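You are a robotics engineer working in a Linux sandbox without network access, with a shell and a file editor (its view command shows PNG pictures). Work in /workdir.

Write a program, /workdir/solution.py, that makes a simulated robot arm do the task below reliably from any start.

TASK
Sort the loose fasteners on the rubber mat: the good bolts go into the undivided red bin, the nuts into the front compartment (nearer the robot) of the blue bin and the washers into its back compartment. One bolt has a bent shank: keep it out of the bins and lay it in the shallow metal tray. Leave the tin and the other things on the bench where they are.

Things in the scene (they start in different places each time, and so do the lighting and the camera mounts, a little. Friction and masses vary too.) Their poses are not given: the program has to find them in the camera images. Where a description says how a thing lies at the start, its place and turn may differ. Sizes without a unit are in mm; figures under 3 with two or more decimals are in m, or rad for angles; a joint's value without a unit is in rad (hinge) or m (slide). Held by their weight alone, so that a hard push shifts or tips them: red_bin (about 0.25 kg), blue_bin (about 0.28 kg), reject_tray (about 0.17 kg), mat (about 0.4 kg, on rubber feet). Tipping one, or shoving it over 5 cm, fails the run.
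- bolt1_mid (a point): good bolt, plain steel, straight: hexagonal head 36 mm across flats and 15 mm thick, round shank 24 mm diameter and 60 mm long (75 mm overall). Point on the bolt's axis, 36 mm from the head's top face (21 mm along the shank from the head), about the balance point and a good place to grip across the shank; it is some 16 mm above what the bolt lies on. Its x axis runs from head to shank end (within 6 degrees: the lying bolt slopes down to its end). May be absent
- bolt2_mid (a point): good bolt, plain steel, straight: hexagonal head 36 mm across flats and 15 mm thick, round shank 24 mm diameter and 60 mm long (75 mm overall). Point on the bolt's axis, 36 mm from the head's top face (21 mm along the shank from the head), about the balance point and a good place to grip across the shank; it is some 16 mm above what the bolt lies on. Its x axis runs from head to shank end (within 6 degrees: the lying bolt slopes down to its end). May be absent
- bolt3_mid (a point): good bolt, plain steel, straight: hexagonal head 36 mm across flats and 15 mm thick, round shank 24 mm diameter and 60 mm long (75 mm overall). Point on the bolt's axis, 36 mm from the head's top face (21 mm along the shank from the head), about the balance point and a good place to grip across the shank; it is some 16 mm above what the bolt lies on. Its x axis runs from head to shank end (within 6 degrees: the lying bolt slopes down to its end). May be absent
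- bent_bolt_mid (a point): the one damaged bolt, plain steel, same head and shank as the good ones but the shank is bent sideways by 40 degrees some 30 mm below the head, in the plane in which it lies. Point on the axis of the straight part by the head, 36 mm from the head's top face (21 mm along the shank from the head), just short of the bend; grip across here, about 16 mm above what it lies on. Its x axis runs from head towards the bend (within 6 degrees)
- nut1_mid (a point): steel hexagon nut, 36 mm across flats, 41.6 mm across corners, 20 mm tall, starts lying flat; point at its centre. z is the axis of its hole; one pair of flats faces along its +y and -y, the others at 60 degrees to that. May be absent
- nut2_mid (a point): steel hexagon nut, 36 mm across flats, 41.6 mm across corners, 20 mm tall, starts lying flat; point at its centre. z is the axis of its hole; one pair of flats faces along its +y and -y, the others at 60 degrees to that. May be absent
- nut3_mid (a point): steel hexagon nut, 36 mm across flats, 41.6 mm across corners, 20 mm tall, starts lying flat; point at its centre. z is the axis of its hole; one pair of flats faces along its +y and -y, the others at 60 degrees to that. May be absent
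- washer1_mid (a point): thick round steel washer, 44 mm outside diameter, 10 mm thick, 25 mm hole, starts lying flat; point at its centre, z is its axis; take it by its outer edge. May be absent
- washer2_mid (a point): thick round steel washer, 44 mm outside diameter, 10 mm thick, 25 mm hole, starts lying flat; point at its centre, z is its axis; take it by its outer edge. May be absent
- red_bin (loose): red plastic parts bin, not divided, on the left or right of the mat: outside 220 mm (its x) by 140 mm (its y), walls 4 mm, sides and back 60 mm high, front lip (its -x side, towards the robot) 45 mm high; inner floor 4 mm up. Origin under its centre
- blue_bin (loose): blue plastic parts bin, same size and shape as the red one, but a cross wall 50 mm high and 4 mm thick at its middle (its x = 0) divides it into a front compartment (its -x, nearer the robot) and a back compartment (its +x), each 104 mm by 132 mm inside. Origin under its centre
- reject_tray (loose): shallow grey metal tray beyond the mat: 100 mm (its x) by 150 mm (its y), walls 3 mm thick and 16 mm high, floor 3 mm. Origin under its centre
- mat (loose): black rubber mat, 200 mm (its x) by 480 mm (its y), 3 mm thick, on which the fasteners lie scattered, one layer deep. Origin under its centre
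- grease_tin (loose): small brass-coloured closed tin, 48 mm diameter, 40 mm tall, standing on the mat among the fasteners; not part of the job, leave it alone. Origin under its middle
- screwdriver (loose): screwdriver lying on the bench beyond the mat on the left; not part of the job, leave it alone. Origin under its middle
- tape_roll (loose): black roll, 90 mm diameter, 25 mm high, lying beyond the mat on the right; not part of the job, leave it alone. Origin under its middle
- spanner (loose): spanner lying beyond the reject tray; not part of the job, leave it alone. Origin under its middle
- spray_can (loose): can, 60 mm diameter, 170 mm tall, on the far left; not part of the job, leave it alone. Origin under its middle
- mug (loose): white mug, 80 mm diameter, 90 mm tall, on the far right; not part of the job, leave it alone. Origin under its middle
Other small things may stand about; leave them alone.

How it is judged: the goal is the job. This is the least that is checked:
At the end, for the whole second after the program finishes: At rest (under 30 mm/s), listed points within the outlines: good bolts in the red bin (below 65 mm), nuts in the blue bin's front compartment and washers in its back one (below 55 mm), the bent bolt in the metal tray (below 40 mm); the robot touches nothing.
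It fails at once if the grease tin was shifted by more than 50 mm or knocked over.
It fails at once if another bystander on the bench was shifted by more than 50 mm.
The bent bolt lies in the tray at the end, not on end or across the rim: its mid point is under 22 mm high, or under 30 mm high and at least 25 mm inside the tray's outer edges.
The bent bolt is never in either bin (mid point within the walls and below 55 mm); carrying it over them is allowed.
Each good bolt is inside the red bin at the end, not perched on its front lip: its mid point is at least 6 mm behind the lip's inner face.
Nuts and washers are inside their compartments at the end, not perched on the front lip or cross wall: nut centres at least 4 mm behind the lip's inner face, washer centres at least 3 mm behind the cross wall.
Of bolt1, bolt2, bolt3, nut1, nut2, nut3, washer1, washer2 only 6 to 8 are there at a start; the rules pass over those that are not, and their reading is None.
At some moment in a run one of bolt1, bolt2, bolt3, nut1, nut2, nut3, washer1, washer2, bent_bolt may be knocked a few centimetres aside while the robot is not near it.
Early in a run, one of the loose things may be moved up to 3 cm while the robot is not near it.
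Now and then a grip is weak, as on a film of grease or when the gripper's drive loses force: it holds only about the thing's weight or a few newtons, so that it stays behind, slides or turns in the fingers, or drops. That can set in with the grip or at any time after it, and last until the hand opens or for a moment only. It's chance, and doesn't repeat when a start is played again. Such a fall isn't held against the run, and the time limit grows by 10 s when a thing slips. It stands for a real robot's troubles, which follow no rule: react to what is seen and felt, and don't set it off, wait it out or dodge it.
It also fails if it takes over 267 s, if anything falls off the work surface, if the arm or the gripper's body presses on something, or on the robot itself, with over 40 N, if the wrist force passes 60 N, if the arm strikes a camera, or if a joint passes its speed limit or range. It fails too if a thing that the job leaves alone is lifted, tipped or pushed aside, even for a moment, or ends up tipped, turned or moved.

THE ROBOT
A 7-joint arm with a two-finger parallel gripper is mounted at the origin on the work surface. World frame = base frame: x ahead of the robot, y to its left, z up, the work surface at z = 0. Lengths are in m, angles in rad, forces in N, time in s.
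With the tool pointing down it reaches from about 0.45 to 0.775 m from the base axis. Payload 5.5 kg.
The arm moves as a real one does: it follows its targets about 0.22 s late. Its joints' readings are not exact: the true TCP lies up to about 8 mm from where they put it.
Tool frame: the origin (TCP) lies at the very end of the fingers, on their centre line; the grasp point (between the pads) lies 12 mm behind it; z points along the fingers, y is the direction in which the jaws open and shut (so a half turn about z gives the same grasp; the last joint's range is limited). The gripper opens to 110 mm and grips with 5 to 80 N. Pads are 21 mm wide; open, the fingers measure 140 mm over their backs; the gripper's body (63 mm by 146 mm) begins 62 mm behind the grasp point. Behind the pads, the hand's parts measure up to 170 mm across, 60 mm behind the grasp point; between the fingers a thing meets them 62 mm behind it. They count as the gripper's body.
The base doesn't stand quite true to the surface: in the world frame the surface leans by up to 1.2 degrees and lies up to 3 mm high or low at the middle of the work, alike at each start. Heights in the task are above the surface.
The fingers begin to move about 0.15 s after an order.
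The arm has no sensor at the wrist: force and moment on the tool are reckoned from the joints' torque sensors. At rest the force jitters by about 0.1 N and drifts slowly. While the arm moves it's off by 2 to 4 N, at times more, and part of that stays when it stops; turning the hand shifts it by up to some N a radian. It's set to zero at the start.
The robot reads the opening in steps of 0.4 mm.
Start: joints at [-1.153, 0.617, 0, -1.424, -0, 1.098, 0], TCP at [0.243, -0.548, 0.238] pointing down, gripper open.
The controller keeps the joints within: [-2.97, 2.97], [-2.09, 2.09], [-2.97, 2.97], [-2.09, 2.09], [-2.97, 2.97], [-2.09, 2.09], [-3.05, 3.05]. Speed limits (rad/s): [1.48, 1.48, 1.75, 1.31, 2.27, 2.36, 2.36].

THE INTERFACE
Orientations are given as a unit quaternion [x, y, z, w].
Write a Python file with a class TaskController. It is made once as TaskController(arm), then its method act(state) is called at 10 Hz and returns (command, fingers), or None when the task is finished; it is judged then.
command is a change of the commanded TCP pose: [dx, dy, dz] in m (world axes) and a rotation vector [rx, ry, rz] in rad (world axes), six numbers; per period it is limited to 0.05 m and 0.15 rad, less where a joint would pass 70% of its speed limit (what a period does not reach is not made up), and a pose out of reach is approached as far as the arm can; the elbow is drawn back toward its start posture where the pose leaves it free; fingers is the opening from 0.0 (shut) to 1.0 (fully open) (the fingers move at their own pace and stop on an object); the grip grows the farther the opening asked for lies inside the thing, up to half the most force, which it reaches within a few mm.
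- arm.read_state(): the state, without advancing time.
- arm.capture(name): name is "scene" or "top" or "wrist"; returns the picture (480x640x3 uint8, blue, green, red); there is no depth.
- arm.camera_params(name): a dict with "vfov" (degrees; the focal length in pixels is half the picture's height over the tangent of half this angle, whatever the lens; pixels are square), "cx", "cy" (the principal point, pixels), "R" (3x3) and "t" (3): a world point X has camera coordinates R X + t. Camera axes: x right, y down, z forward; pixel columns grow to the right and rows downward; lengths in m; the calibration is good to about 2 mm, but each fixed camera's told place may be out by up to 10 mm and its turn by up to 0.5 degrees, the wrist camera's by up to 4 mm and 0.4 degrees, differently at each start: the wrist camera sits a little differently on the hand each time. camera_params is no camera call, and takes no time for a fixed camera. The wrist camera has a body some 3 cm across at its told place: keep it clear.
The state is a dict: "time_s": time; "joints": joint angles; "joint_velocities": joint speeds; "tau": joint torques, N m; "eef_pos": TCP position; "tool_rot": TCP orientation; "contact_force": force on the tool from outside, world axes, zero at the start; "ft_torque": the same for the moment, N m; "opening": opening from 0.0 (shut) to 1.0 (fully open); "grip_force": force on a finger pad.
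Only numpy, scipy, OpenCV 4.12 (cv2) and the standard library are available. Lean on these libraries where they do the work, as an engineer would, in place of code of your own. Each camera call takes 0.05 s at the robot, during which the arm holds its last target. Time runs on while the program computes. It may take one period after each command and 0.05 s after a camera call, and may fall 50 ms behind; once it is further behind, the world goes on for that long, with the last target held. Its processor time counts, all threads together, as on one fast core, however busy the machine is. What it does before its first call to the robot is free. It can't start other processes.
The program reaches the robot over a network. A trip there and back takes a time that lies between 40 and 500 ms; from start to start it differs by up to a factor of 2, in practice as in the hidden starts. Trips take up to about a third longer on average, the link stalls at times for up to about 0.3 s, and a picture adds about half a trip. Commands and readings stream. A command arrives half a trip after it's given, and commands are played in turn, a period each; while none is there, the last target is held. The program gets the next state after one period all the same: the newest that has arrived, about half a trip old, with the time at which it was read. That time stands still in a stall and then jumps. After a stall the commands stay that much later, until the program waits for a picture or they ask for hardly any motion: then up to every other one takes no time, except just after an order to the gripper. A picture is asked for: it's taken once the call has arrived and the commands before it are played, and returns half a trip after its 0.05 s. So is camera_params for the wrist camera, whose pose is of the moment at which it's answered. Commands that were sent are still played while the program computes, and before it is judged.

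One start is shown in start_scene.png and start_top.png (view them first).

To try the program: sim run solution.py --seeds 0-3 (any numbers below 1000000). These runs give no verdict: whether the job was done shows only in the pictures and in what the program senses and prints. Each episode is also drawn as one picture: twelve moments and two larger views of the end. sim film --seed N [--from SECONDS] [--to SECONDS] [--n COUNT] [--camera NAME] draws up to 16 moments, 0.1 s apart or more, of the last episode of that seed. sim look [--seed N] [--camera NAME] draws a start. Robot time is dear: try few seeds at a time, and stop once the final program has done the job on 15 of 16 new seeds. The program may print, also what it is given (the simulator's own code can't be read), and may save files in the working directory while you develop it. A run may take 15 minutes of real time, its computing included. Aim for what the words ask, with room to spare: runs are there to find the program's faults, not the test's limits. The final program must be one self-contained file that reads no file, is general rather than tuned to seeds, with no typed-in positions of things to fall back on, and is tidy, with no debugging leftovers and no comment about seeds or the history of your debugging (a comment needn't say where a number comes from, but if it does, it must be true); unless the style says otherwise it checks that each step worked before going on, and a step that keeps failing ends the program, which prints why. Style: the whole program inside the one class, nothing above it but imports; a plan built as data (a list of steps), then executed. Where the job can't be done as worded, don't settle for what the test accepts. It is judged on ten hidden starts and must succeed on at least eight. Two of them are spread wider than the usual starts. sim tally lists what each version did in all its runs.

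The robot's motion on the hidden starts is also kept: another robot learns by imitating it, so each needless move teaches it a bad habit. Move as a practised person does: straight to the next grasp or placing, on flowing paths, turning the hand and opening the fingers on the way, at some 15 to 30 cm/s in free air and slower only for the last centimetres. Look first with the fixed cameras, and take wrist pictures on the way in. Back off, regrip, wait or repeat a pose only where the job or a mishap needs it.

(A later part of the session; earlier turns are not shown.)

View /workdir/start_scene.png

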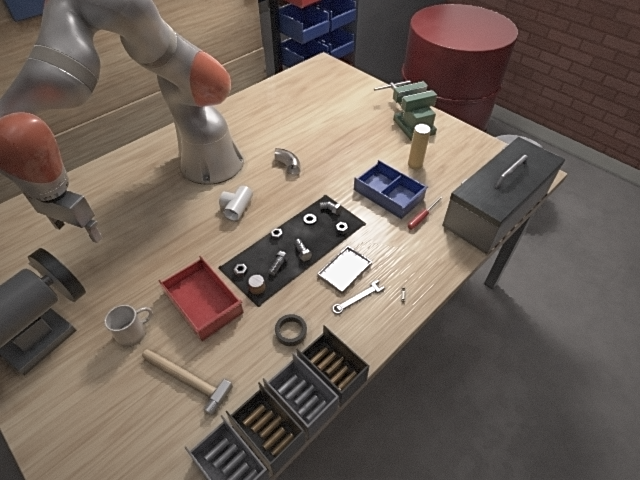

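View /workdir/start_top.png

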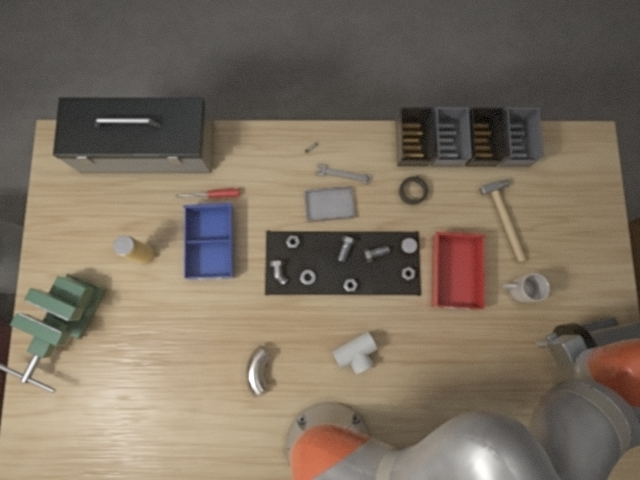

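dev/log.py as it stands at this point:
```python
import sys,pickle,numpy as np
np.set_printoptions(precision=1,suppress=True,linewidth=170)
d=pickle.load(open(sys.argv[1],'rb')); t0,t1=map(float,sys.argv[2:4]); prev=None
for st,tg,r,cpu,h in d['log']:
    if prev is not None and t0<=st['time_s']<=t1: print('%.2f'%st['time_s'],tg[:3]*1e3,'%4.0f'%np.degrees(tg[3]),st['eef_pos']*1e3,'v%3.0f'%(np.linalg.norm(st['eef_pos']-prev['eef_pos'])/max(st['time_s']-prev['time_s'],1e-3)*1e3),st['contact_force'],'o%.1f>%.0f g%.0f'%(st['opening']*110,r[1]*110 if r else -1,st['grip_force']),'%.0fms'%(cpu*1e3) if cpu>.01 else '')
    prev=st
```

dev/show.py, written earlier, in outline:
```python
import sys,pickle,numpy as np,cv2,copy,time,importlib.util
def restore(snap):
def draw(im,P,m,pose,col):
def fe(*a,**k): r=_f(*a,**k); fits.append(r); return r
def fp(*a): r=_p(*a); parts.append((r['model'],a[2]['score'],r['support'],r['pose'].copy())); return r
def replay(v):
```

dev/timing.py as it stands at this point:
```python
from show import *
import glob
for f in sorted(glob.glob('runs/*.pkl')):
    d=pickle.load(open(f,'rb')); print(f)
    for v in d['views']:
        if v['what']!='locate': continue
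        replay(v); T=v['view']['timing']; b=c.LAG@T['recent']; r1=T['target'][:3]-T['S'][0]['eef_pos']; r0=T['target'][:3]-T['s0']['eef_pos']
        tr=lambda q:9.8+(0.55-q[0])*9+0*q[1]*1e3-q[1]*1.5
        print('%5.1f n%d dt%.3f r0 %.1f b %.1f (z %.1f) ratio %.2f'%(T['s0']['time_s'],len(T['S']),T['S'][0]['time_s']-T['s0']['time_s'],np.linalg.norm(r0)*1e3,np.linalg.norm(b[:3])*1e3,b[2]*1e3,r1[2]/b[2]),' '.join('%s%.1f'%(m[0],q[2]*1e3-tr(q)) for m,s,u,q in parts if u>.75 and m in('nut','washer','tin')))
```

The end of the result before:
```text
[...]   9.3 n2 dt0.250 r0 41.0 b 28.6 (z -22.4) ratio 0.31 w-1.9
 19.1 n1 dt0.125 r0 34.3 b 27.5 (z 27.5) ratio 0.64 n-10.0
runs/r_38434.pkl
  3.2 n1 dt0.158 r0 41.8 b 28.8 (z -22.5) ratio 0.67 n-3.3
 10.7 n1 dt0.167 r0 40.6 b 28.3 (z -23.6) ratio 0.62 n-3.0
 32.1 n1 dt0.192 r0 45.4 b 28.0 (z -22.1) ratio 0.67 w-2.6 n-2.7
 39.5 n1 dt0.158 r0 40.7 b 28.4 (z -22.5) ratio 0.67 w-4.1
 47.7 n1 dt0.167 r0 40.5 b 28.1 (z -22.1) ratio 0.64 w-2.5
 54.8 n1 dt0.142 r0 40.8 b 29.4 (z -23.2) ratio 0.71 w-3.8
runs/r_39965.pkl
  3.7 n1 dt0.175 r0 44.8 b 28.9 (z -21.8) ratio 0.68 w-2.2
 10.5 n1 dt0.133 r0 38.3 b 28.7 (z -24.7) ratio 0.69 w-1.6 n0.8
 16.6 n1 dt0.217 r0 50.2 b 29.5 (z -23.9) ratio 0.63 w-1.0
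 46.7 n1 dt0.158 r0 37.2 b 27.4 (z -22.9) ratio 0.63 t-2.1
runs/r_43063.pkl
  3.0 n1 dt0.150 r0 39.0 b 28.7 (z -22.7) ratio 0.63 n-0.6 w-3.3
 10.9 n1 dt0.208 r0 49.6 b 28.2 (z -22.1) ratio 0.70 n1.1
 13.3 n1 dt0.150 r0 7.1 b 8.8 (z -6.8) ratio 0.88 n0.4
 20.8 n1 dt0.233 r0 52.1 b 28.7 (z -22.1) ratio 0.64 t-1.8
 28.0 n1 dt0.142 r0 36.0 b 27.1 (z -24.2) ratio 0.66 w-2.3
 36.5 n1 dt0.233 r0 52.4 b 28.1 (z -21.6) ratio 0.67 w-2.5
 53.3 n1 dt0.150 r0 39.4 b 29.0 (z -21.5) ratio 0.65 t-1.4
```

```bash
cd /workdir; export OPENBLAS_NUM_THREADS=1; python3 dev/log.py runs/r_43063.pkl 7 8.6; echo;  python3 dev/log.py runs/r_43063.pkl 12 15.5; echo; python3 dev/log.py runs/r_38434.pkl 19 24; echo; python3 dev/log.py runs/r_38266.pkl 23 25;echo; python3 dev/log.py runs/r_10274.pkl 37.5 40; sim film --seed 7 --from 37.3 --to 38.9 --n 4 --camera wrist;  sim film --seed 5 --from 23.5 --to 24.7 --n 4 --camera wrist
cat > dev/bolts.py <<'E'
from show import *
import glob
A=[]
for f in sorted(glob.glob(sys.argv[1])):
    d=pickle.load(open(f,'rb'))
    for v in d['views']:
        if v['what']=='locate' and v['snap']['parts'][v['i']]['model'][0]=='b':
            im,txt=replay(v); im=im[:300,:400].copy(); cv2.putText(im,f[-9:-4],(330,290),0,.5,(255,255,255)); A.append(im)
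for k in range(0,len(A),25): sheet(A[k:k+25],'pics/%s.png'%'abcdefg'[k//25],5)
print(len(A))
E
python3 dev/bolts.py 'runs/*.pkl'
```

View /workdir/pics/a.png

```text
7.01 [463.5 419.4 102.6]  -28 [465.8 323.4 129.2] v260 [ 0.2 -1.5  0.4] o35.5>0 g40 
7.12 [463.4 425.1  90.5]  -28 [465.3 349.1 126.2] v238 [ 0.1  0.8 -0.5] o35.5>0 g40 
7.21 [453.  425.8  83.3]  -29 [464.9 368.3 123. ] v213 [-1.5  0.7 -0.1] o35.5>0 g40 
7.62 [450.1 426.   71.6]  -29 [463.5 420.5  96.1] v144 [-0.1 -0.1 -1.2] o35.5>0 g40 
7.72 [450.1 426.   57.7]  -29 [462.6 423.4  92.1] v 50 [ 2.5 -0.4 -1.8] o35.5>34 g40 
7.81 [450.1 426.   45.3]  -29 [458.5 424.8  87.3] v 70 [-0.2  1.  -1.2] o35.5>34 g40 
7.91 [450.1 426.   36.4]  -29 [454.1 425.6  79. ] v 94 [ 0.4 -0.8 -0.5] o35.5>34 g40 
8.01 [450.1 426.   30. ]  -29 [451.8 426.   67.9] v114 [ 1.7 -0.4  0.4] o35.5>34 g40 
8.12 [450.1 426.   24.9]  -29 [450.7 426.   55. ] v119 [-0.   1.1 -0. ] o35.5>34 g40 
8.22 [450.1 426.   20.6]  -29 [450.3 426.   44.6] v104 [-0.1  0.9 -1.4] o35.5>34 g40 
8.32 [450.1 426.   20.6]  -29 [450.2 426.   36.3] v 83 [ 0.7  0.1 -1.9] o35.5>34 g40 
8.42 [450.1 426.   20.6]  -29 [450.1 426.   29.8] v 65 [ 1.9 -0.  -1.2] o35.5>34 g40 
8.51 [450.1 426.   20.6]  -29 [450.1 425.9  25.2] v 51 [ 1.4 -0.2 -1.4] o35.5>45 g40 

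12.04 [438.9  98.1  19.3]  -39 [439.   98.1  27.1] v 56 [ 2.  -0.5  0.7] o55.9>56 g0 
12.12 [438.9  98.1  19.3]  -39 [438.9  98.1  23.5] v 44 [ 0.6  0.5 -1.6] o55.9>0 g0 
12.23 [438.9  98.1  19.3]  -39 [438.9  98.1  20.9] v 24 [ 1.1  0.2 -0. ] o55.9>0 g0 
12.34 [438.9  98.1  19.3]  -39 [438.9  98.1  19.9] v  9 [ 1.4 -0.3  0.1] o55.9>0 g0 
12.43 [438.9  98.1  19.3]  -39 [438.9  98.1  19.6] v  3 [3.2 3.6 0.6] o36.2>0 g2 
12.54 [438.9  98.1  26. ]  -39 [438.9  98.1  19.5] v  1 [-0.2 -0.3  8.3] o35.5>0 g40 
12.64 [438.9  98.1  40. ]  -39 [438.9  98.1  19.5] v  0 [ 0.9 -0.8  2.5] o35.5>0 g30 
12.74 [438.9  98.1  60.2]  -39 [438.9  98.   20.1] v  6 [ 1.4 -0.1 -1.1] o35.8>0 g3 
12.84 [439.2 101.9  82.9]  -40 [438.8  98.   24.3] v 43 [-0.7 -0.1 -1.2] o35.8>0 g2 
12.93 [439.3 104.2  96.5]  -40 [438.9  98.1  33.2] v 96 [ 0.5 -1.3 -2.2] o25.7>0 g0 
13.04 [439.4 105.1 102.2]  -41 [439.1  98.4  49.3] v149 [ 1.6  0.  -4. ] o2.5>0 g0 
13.14 [439.2 103.3  98.9]  -40 [439.5 100.2  67.3] v181 [-1.3 -0.4  0.2] o0.4>56 g0 33ms
13.23 [438.8  98.   89.3]  -39 [439.7 102.2  82.1] v163 [-0.7  0.1  0.1] o0.4>56 g0 
13.34 [438.8  97.8  77.6]  -38 [439.7 103.8  93.5] v106 [1.  0.  0.3] o0.4>56 g0 42ms
13.58 [438.7  97.6  64.7]  -38 [439.1 100.   92.4] v 16 [ 0.  -0.2 -0.7] o53.4>56 g0 
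13.69 [438.7  97.5  51.9]  -38 [439.   98.8  89.2] v 31 [2.3 0.9 0.8] o55.9>56 g0 
13.79 [438.7  97.5  41.5]  -38 [439.   98.2  82.2] v 71 [1.9 0.  0.5] o55.9>56 g0 
13.88 [438.7  97.5  33.9]  -38 [439.   97.9  73.1] v 99 [0.9 0.3 1.3] o55.9>56 g0 
13.99 [438.7  97.5  28.3]  -38 [438.9  97.7  61. ] v111 [-0.5  0.9 -0.7] o55.9>56 g0 
14.09 [438.7  97.5  23.7]  -38 [438.8  97.6  50.2] v108 [1.5 0.2 0.7] o55.9>56 g0 
14.19 [438.7  97.5  19.6]  -38 [438.8  97.6  41.1] v 92 [ 0.9 -0.3  0.7] o55.9>56 g0 
14.28 [438.7  97.5  19.6]  -38 [438.7  97.6  34.4] v 73 [-0.4  0.4 -0.6] o55.9>56 g0 
14.39 [438.7  97.5  19.6]  -38 [438.7  97.5  28.1] v 58 [0.7 0.5 1.6] o55.9>56 g0 
14.48 [438.7  97.5  19.6]  -38 [438.7  97.5  23.9] v 46 [ 1.2 -0.2  0.1] o55.9>0 g0 
14.58 [438.7  97.5  19.6]  -38 [438.6  97.5  21.3] v 25 [0.6 1.4 0.8] o55.9>0 g0 
14.68 [438.7  97.5  19.6]  -38 [438.6  97.5  20.3] v 11 [1.2 0.9 0.5] o55.9>0 g0 
14.79 [438.7  97.5  19.6]  -38 [438.7  97.5  19.9] v  4 [0.3 2.8 1. ] o36.2>0 g3 
14.88 [438.7  97.5  26.3]  -38 [438.7  97.5  19.8] v  1 [-0.4  0.6  7.8] o35.5>0 g40 
14.99 [438.7  97.5  40.3]  -38 [438.7  97.5  19.8] v  0 [-0.9  0.5  9.8] o35.5>0 g40 
15.09 [438.7  97.6  60.6]  -38 [438.6  97.5  20.2] v  5 [ 0.1  1.3 -1.9] o35.5>0 g40 
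15.18 [438.9 101.4  83.4]  -39 [438.5  97.5  23.5] v 36 [-1.2 -0.1 -2.1] o35.5>0 g40 
15.28 [439.8 114.8 104.1]  -41 [438.6  97.5  32.4] v 89 [ 0.5  1.  -4.2] o35.5>0 g40 
15.39 [441.2 137.  118.9]  -43 [438.9  97.9  48.7] v150 [ 1.4 -0.8 -1.4] o35.5>0 g40 
15.49 [442.8 162.3 128.1]  -46 [439.3 100.5  67.8] v193 [ 0.2  0.1 -1.2] o35.5>0 g40 

19.01 [547.8 290.9  14.9]   -1 [547.7 290.9  19.5] v 48 [-2.6 -1.2 -2.3] o52.0>0 g0 
19.10 [547.8 290.9  14.9]   -1 [547.7 290.9  16.9] v 28 [-1.7 -0.6 -1.4] o52.0>0 g0 
19.21 [547.8 290.9  14.9]   -1 [547.7 290.9  15.6] v 12 [-2.1 -0.9 -1. ] o52.0>0 g0 
19.31 [547.8 290.9  14.9]   -1 [547.8 290.9  15.2] v  4 [-2.5 -1.2 -0.2] o38.0>0 g0 
19.41 [547.8 290.9  14.9]   -1 [547.8 291.   15. ] v  2 [-3.2 -0.9  1.3] o23.2>0 g40 
19.51 [547.8 290.9  21.6]   -1 [547.8 291.   15. ] v  0 [-3.5 -1.2  2. ] o23.2>0 g40 
19.60 [547.8 290.9  35.9]   -1 [547.8 291.   15. ] v  0 [-3.  -1.5  0.6] o23.5>0 g11 
19.71 [547.8 290.9  56.3]   -1 [547.7 290.9  15.2] v  2 [-2.5 -1.1 -2.2] o23.5>0 g10 
19.81 [548.  286.8  77.8]   -1 [547.6 290.9  18.3] v 31 [-2.4  0.5 -4.7] o23.5>0 g10 
19.91 [548.9 272.8  95.4]   -1 [547.7 290.9  26.8] v 85 [-2.1  1.5 -1.4] o22.8>0 g11 
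20.01 [549.4 264.4 106. ]   -1 [548.  290.8  41.4] v146 [-2.6  0.5 -2.7] o5.3>0 g0 
20.11 [549.7 260.9 110.4]   -1 [548.1 288.7  59.5] v182 [-1.5  0.1 -4. ] o0.7>0 g0 
20.21 [549.5 263.5 116.1]   -1 [548.8 281.8  77.9] v197 [-3.8 -0.4 -0.7] o0.4>52 g0 38ms
20.31 [548.7 275.1 119.1]   -1 [549.4 273.1  92.8] v172 [-4.4 -0.2 -1.4] o0.4>52 g0 
20.42 [548.1 285.  112. ]   -1 [549.8 266.3 103.4] v116 [-2.  -0.1 -3.4] o0.4>52 g0 
20.52 [547.8 289.5  99.2]   -1 [549.6 264.9 110.3] v 70 [-1.8 -1.7 -3.3] o17.2>52 g0 
20.62 [547.7 290.9  85.9]   -1 [549.4 269.6 114.7] v 64 [-0.6 -2.6 -0.8] o46.4>52 g0 
20.70 [547.6 291.2  74. ]   -2 [549.  276.1 114.2] v 78 [-2.9 -1.   0.6] o51.0>52 g0 42ms
20.97 [547.6 291.5  60.9]   -2 [547.8 289.   92.7] v 94 [-0.9  0.1 -2.4] o52.0>52 g0 
21.07 [547.6 291.5  47.9]   -2 [547.8 290.3  87.2] v 53 [-2.5 -0.7  0.1] o52.0>52 g0 
21.17 [547.6 291.5  37.3]   -2 [547.8 290.9  80.3] v 75 [-2.6 -1.8  0.5] o52.0>52 g0 
21.27 [547.6 291.5  29.4]   -2 [547.8 291.3  69.2] v102 [-2.1 -1.6 -0. ] o52.0>52 g0 
21.38 [547.6 291.5  23.7]   -2 [547.8 291.5  57.5] v117 [-0.8 -2.  -1.5] o52.0>52 g0 
21.47 [547.6 291.5  19. ]   -2 [547.7 291.5  47.1] v113 [-2.6  0.  -1.4] o52.0>52 g0 
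21.57 [547.6 291.5  14.9]   -2 [547.7 291.5  36.8] v 95 [-3.  -1.3 -1.4] o52.0>52 g0 
21.68 [547.6 291.5  14.9]   -2 [547.6 291.5  29.4] v 75 [-2.1 -0.6 -1.3] o52.0>52 g0 
21.77 [547.6 291.5  14.9]   -2 [547.6 291.5  23.9] v 59 [-1.5 -0.5  0. ] o52.0>52 g0 
21.86 [547.6 291.5  14.9]   -2 [547.6 291.5  19.5] v 48 [-0.9  0.7 -0. ] o52.0>0 g0 
21.96 [547.6 291.5  14.9]   -2 [547.6 291.5  16.8] v 27 [-2.1 -0.6 -0.7] o52.0>0 g0 
22.07 [547.6 291.5  14.9]   -2 [547.6 291.5  15.6] v 11 [-1.4 -0.  -1.2] o52.0>0 g0 
22.17 [547.6 291.5  14.9]   -2 [547.6 291.5  15.2] v  4 [-1.7 -0.5 -1.2] o35.1>0 g0 
22.27 [547.6 291.5  14.9]   -2 [547.6 291.6  15. ] v  1 [-2.2  0.2  1. ] o23.2>0 g40 
22.37 [547.6 291.5  21.6]   -2 [547.6 291.6  15. ] v  0 [-2.3  0.1  1.7] o23.2>0 g40 
22.47 [547.6 291.5  36. ]   -2 [547.6 291.6  15. ] v  0 [-2.4  0.1  1.8] o23.2>0 g30 
22.56 [547.6 291.5  56.3]   -2 [547.6 291.5  15.2] v  3 [-1.4  0.6 -4. ] o23.2>0 g30 
22.67 [547.9 287.4  77.9]   -2 [547.4 291.4  18.7] v 32 [-1.9 -0.7 -6.4] o23.2>0 g30 
22.77 [548.8 273.3  95.5]   -2 [547.5 291.4  27.8] v 90 [-2.   0.1  3.9] o22.1>0 g29 
22.88 [549.3 264.9 106. ]   -2 [547.9 291.2  44.3] v153 [-1.4 -1.1 -3.6] o3.2>0 g0 
22.96 [549.5 261.4 110.4]   -2 [548.  289.3  59.6] v184 [-0.9  0.8 -2.3] o0.7>0 g0 
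23.07 [549.3 264.  116.2]   -2 [548.7 281.6  79.4] v196 [-0.6  1.  -2.7] o0.4>52 g0 35ms
23.16 [548.5 275.6 119.1]   -2 [549.2 273.6  92.9] v171 [-1.7  0.2 -2.4] o0.4>52 g0 
23.27 [547.9 285.5 112.1]   -2 [549.6 266.8 103.5] v116 [-1.  -0.9 -2. ] o0.4>52 g0 
23.37 [547.6 290.   99.2]   -2 [549.5 265.4 110.4] v 70 [-1.2 -3.5 -1.9] o17.2>52 g0 
23.47 [547.5 291.4  85.9]   -2 [549.2 270.1 114.7] v 64 [-1.2 -1.8 -2.3] o46.4>52 g0 
23.57 [547.1 291.7  74. ]   -2 [548.7 277.9 113.6] v 79 [-2.  -1.5 -1.1] o51.3>52 g0 39ms
23.82 [546.7 291.9  60.9]   -2 [547.6 289.5  92.7] v 96 [-2.9 -0.1 -1.9] o52.0>52 g0 
23.92 [546.6 292.   48. ]   -2 [547.5 290.7  87.9] v 50 [-3.1 -0.6  0.6] o52.0>52 g0 


37.58 [339.1 448.   93.2]  -78 [351.8 401.7 124.8] v201 [ 0.2 -2.1 -1.7] o35.5>0 g40 
37.67 [340.2 459.3  89. ]  -78 [347.7 416.7 120.1] v177 [ 1.6 -1.6 -0.5] o35.5>0 g40 13ms
37.95 [341.  468.4  81.2]  -78 [340.2 443.6  99. ] v127 [ 0.1  0.8 -1.6] o35.5>0 g40 
38.06 [341.1 469.   70.5]  -78 [339.5 447.   95. ] v 49 [-0.7 -1.4  0.4] o35.5>0 g40 
38.14 [341.1 469.   57.3]  -78 [339.8 451.9  92.3] v 67 [-0.2 -1.9  0.3] o35.5>34 g40 
38.26 [341.1 469.   46.1]  -78 [340.5 460.8  86.1] v 93 [ 0.4  0.8 -0.2] o35.5>34 g40 
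38.36 [341.1 469.   38. ]  -78 [340.8 465.6  77.8] v 96 [-1.2 -0.7  1.6] o35.5>34 g40 
38.41 [341.1 469.   32.1]  -78 [340.9 466.9  72.7] v106 [-1.  -0.7 -0.3] o35.5>34 g40 
38.56 [341.1 469.   27.3]  -78 [341.  468.6  56. ] v112 [-0.   0.3 -0.5] o35.5>34 g40 
38.66 [341.1 469.   23.2]  -78 [341.  468.8  46.3] v 97 [ 1.9  0.7 -0.6] o35.5>34 g40 
38.76 [341.1 469.   40.6]  -78 [341.1 469.   38.6] v 77 [ 5.8 -4.7 48. ] o35.5>34 g40 
picture: /workdir/pics/part_2_7.png
picture: /workdir/pics/part_3_5.png
41
```

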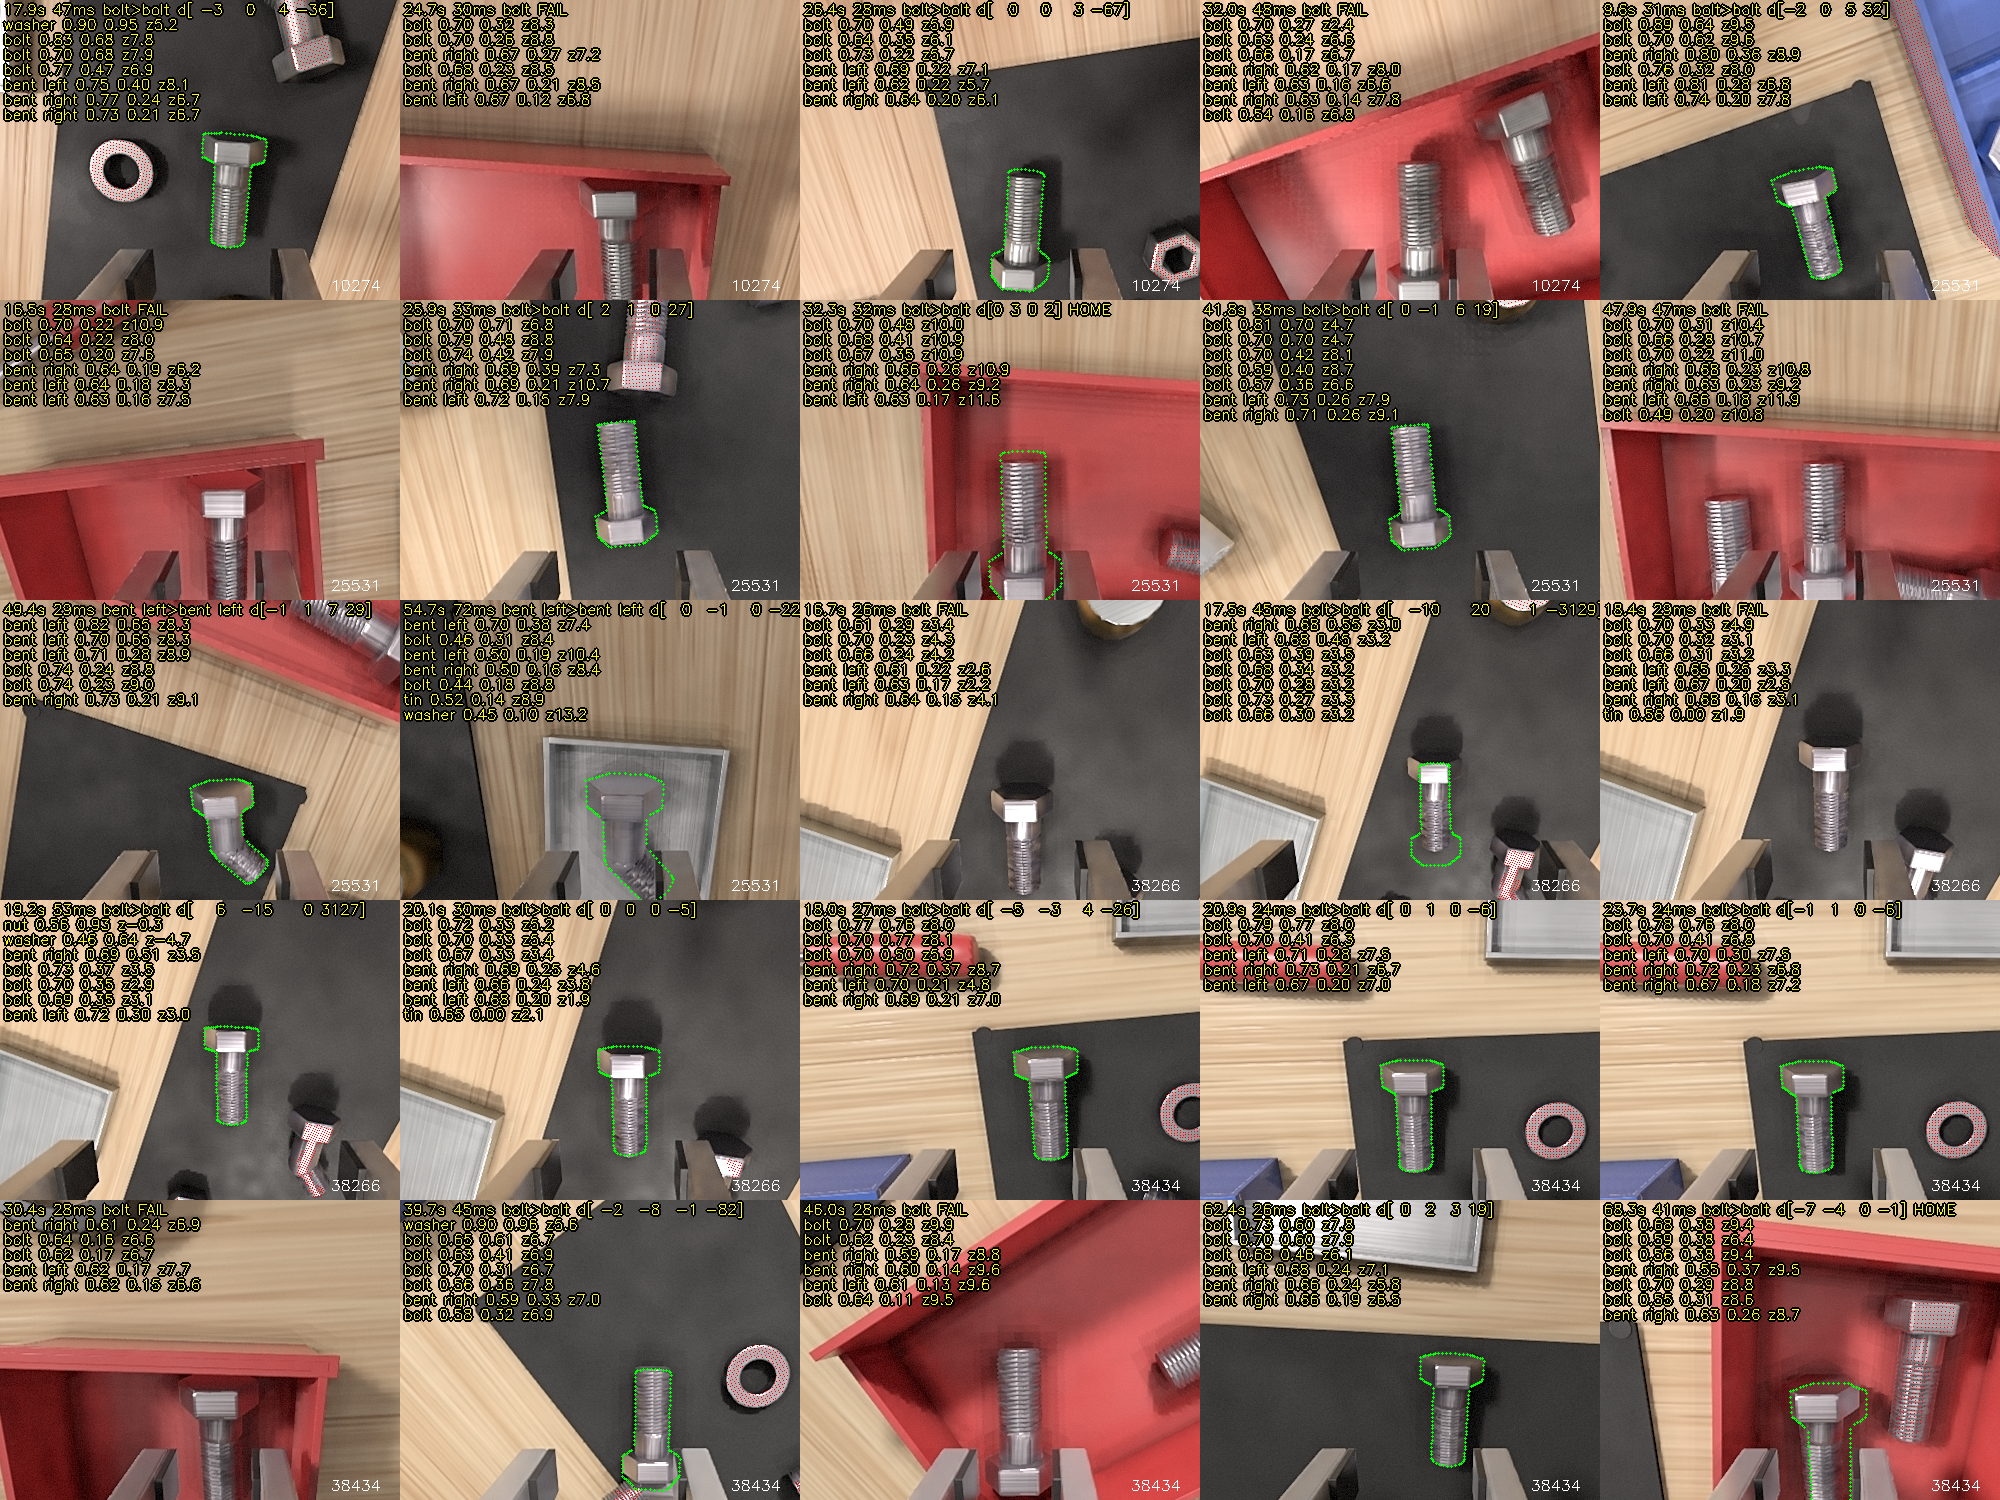

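View /workdir/pics/part_2_7.png

View /workdir/pics/part_3_5.png

```bash
cd /workdir; export OPENBLAS_NUM_THREADS=1; cat > dev/boxes.py <<'E'
from show import *
import glob
A=[]
for f in sorted(glob.glob(sys.argv[1])):
    d=pickle.load(open(f,'rb'))
    for v in d['views']:
        if v['what']=='box':
            im,txt=replay(v); print(f[-9:-4],txt, np.round(c.things[v['name']]['pose']*1e3))
            if v['name']=='blue': im=cv2.resize(im,(400,288),interpolation=cv2.INTER_AREA); A.append(im)
sheet(A[:25],'pics/a.png',5)
E
python3 dev/boxes.py 'runs/*.pkl' | grep -v tray
```

View /workdir/pics/a.png

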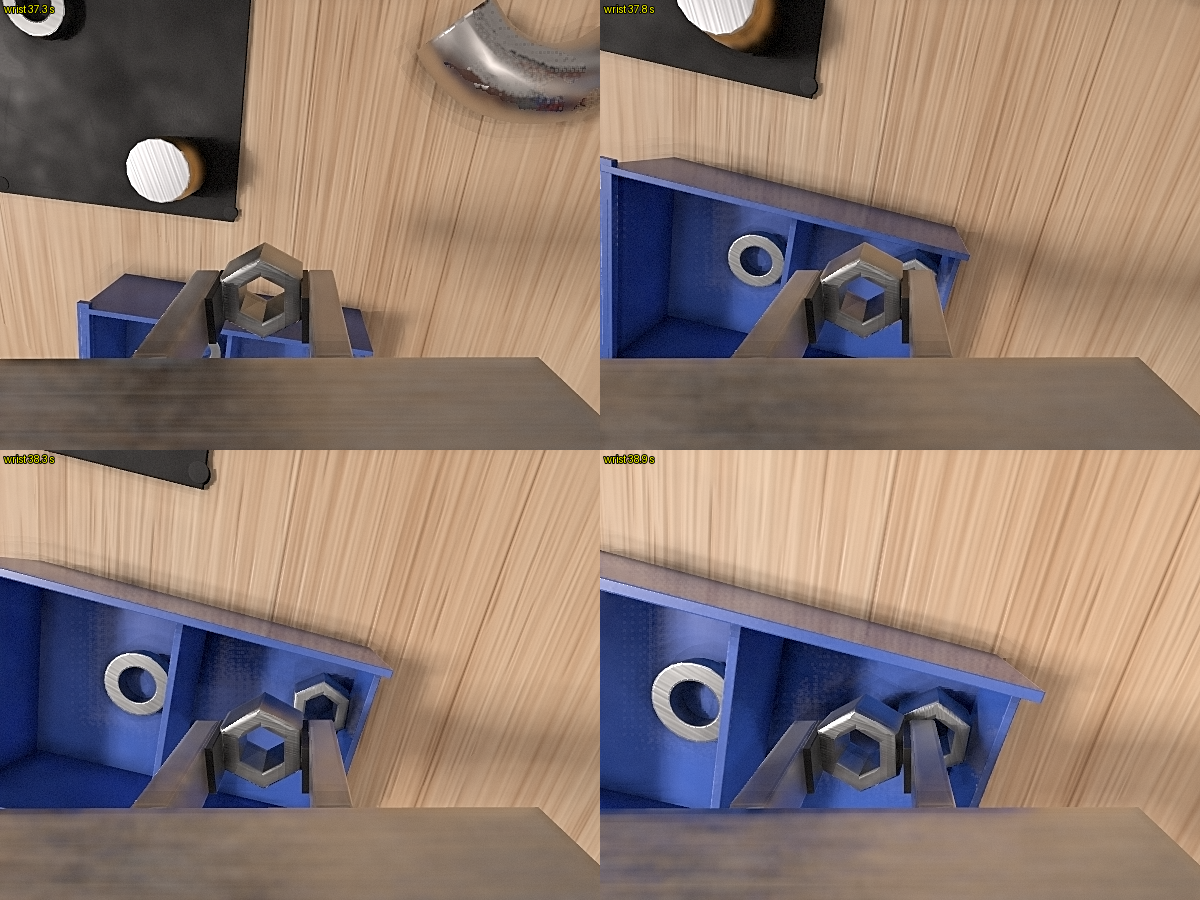

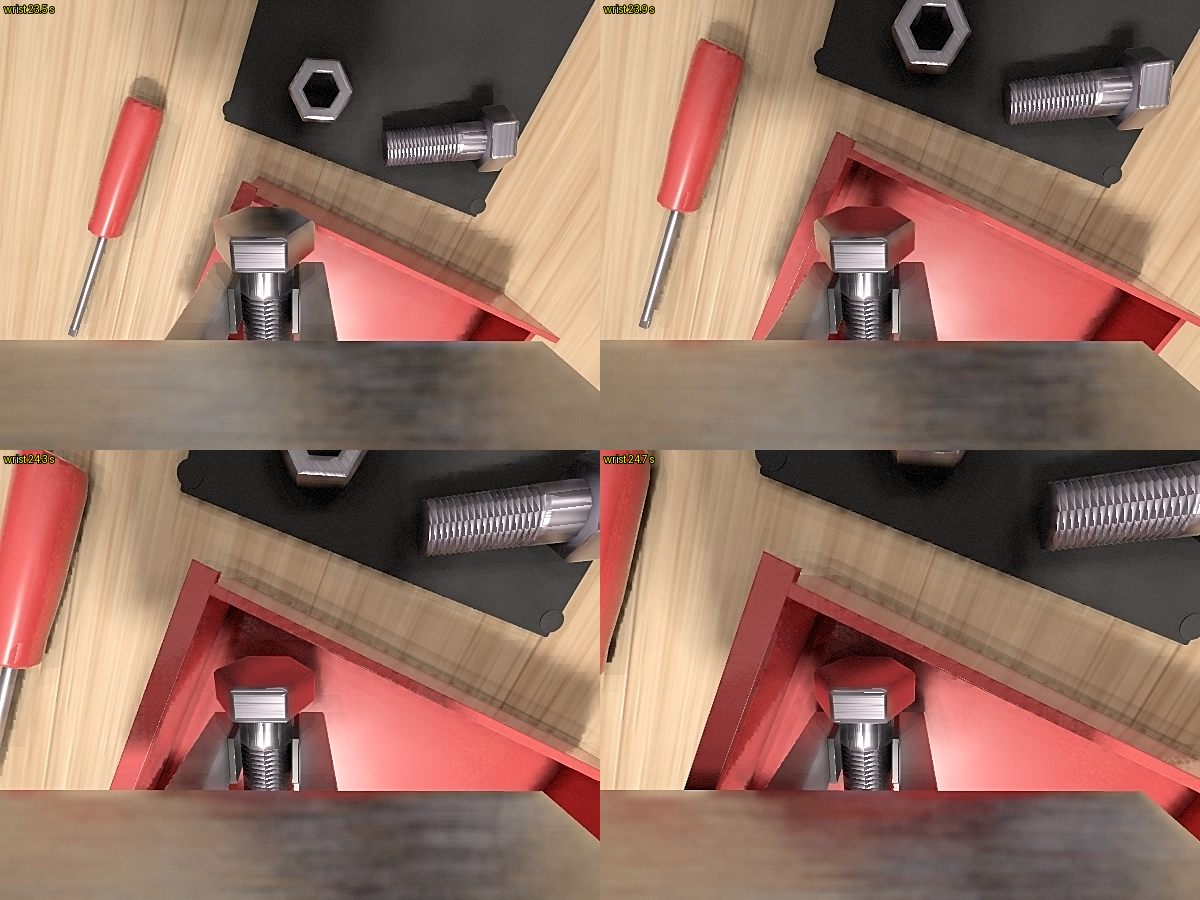

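```text
10274 ['7.6s 8ms blue [0.79] d[ -9  -2   7 -12]', 'z6.6 floor3.2'] [394. 485.   7. -47.]
10274 ['14.5s 5ms blue [0.94] d[ 1  0  1 -4]', 'z7.6 floor4.9'] [395. 485.   8. -50.]
10274 ['22.6s 5ms red [0.94] d[ 0  3  4 10]', 'z3.7 floor3.5'] [ 527. -270.    4.   80.]
10274 ['29.9s 9ms red [0.65, 0.65] d[-1 -1  0  5]', 'z4.1 floor3.6'] [ 526. -271.    4.   85.]
10274 ['37.9s 9ms blue [0.72, 0.79] d[ 2 21 -4 -7]', 'z3.5 floor5.5'] [397. 506.   4. -57.]
25531 ['6.4s 8ms blue [0.72, 0.72] d[-1  2  5 20]', 'z4.8 floor5.8'] [ 576. -433.    5.   90.]
25531 ['14.0s 5ms red [0.91] d[-8 -1  6 -8]', 'z5.7 floor4.2'] [518. 284.   6. -43.]
25531 ['22.6s 5ms blue [0.82] d[1 0 3 2]', 'z7.8 floor4.7'] [ 576. -432.    8.   92.]
25531 ['30.1s 8ms red [0.75, 0.74] d[ 0  0 -4  0]', 'z2.1 floor7.3'] [518. 284.   2. -43.]
25531 ['38.1s 5ms blue [0.86] d[-1  0 -1 -4]', 'z7.2 floor3.8'] [ 576. -432.    7.   88.]
25531 ['45.8s 5ms red [0.82] d[-1  0  1  3]', 'z2.7 floor7.6'] [517. 284.   3. -40.]
38266 ['5.9s 7ms blue [0.34, 0.84] d[-3 20  6  9]', 'z6.3 floor13.5'] [ 485. -428.    6.  -61.]
38266 ['13.1s 4ms blue [0.75] d[-1 -8  0  3]', 'z6.0 floor12.3'] [ 484. -437.    6.  -58.]
38434 ['7.7s 7ms blue [0.38, 0.8] d[ -7   7   5 -33]', 'z4.9 floor1.3'] [395. 482.   5.   2.]
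38434 ['14.1s 4ms blue [0.83] d[ -1 -14  -1  11]', 'z4.1 floor4.3'] [394. 468.   4.  13.]
38434 ['28.3s 3ms red [0.89] d[  2   4   7 -11]', 'z7.3 floor2.9'] [ 527. -270.    7.  -81.]
38434 ['36.2s 2ms blue [0.84] d[  0   0   4 -16]', 'z8.0 floor4.4'] [394. 469.   8.  -3.]
38434 ['43.9s 3ms red [0.79] d[-2 -1 -1 -1]', 'z6.5 floor5.2'] [ 525. -271.    7.  -82.]
38434 ['51.7s 3ms blue [0.92] d[-1  1 -1  7]', 'z7.2 floor2.1'] [393. 470.   7.   4.]
38434 ['58.4s 3ms blue [0.83] d[ 0 -3  0  4]', 'z6.7 floor1.9'] [393. 467.   7.   8.]
38434 ['66.0s 3ms red [0.93] d[1 1 0 4]', 'z6.7 floor5.7'] [ 525. -270.    7.  -77.]
39965 ['7.7s 7ms blue [0.64, 0.77] d[-12  10   4  27]', 'z4.5 floor4.8'] [474. 440.   4.  -7.]
39965 ['13.6s 7ms blue [0.18, 0.79] d[ -1 -16   0  10]', 'z4.8 floor6.6'] [473. 424.   5.   3.]
39965 ['19.8s 4ms blue [0.87] d[ 1  1  1 -8]', 'z5.9 floor6.9'] [474. 425.   6.  -6.]
39965 ['27.0s 6ms red [0.64, 0.67] d[-5 11  6  7]', 'z6.3 floor2.0'] [ 486. -285.    6.  -62.]
39965 ['34.7s 4ms red [0.83] d[  2   1   1 -21]', 'z7.1 floor2.0'] [ 488. -284.    7.  -83.]
39965 ['42.6s 2ms red [0.91] d[ 1 -1 -2  2]', 'z4.7 floor2.0'] [ 489. -285.    5.  -81.]
43063 ['7.5s 3ms blue [0.86] d[-13   0   3 -11]', 'z3.1 floor3.1'] [513. 429.   3. -81.]
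43063 ['17.3s 3ms blue [0.81] d[ 1 -5  0  9]', 'z3.1 floor9.8'] [514. 424.   3. -72.]
43063 ['24.7s 2ms red [0.89] d[2 4 6 9]', 'z6.1 floor4.1'] [ 500. -289.    6.  -96.]
43063 ['32.7s 2ms blue [0.85] d[-1  5  2 -9]', 'z5.2 floor6.9'] [513. 429.   5. -81.]
43063 ['41.1s 2ms blue [0.83] d[ 0 -6 -2  5]', 'z3.6 floor6.7'] [514. 423.   4. -76.]
43063 ['48.7s 4ms red [0.86] d[-1  0  1 -7]', 'z7.5 floor4.2'] [ 499. -289.    8. -103.]
```

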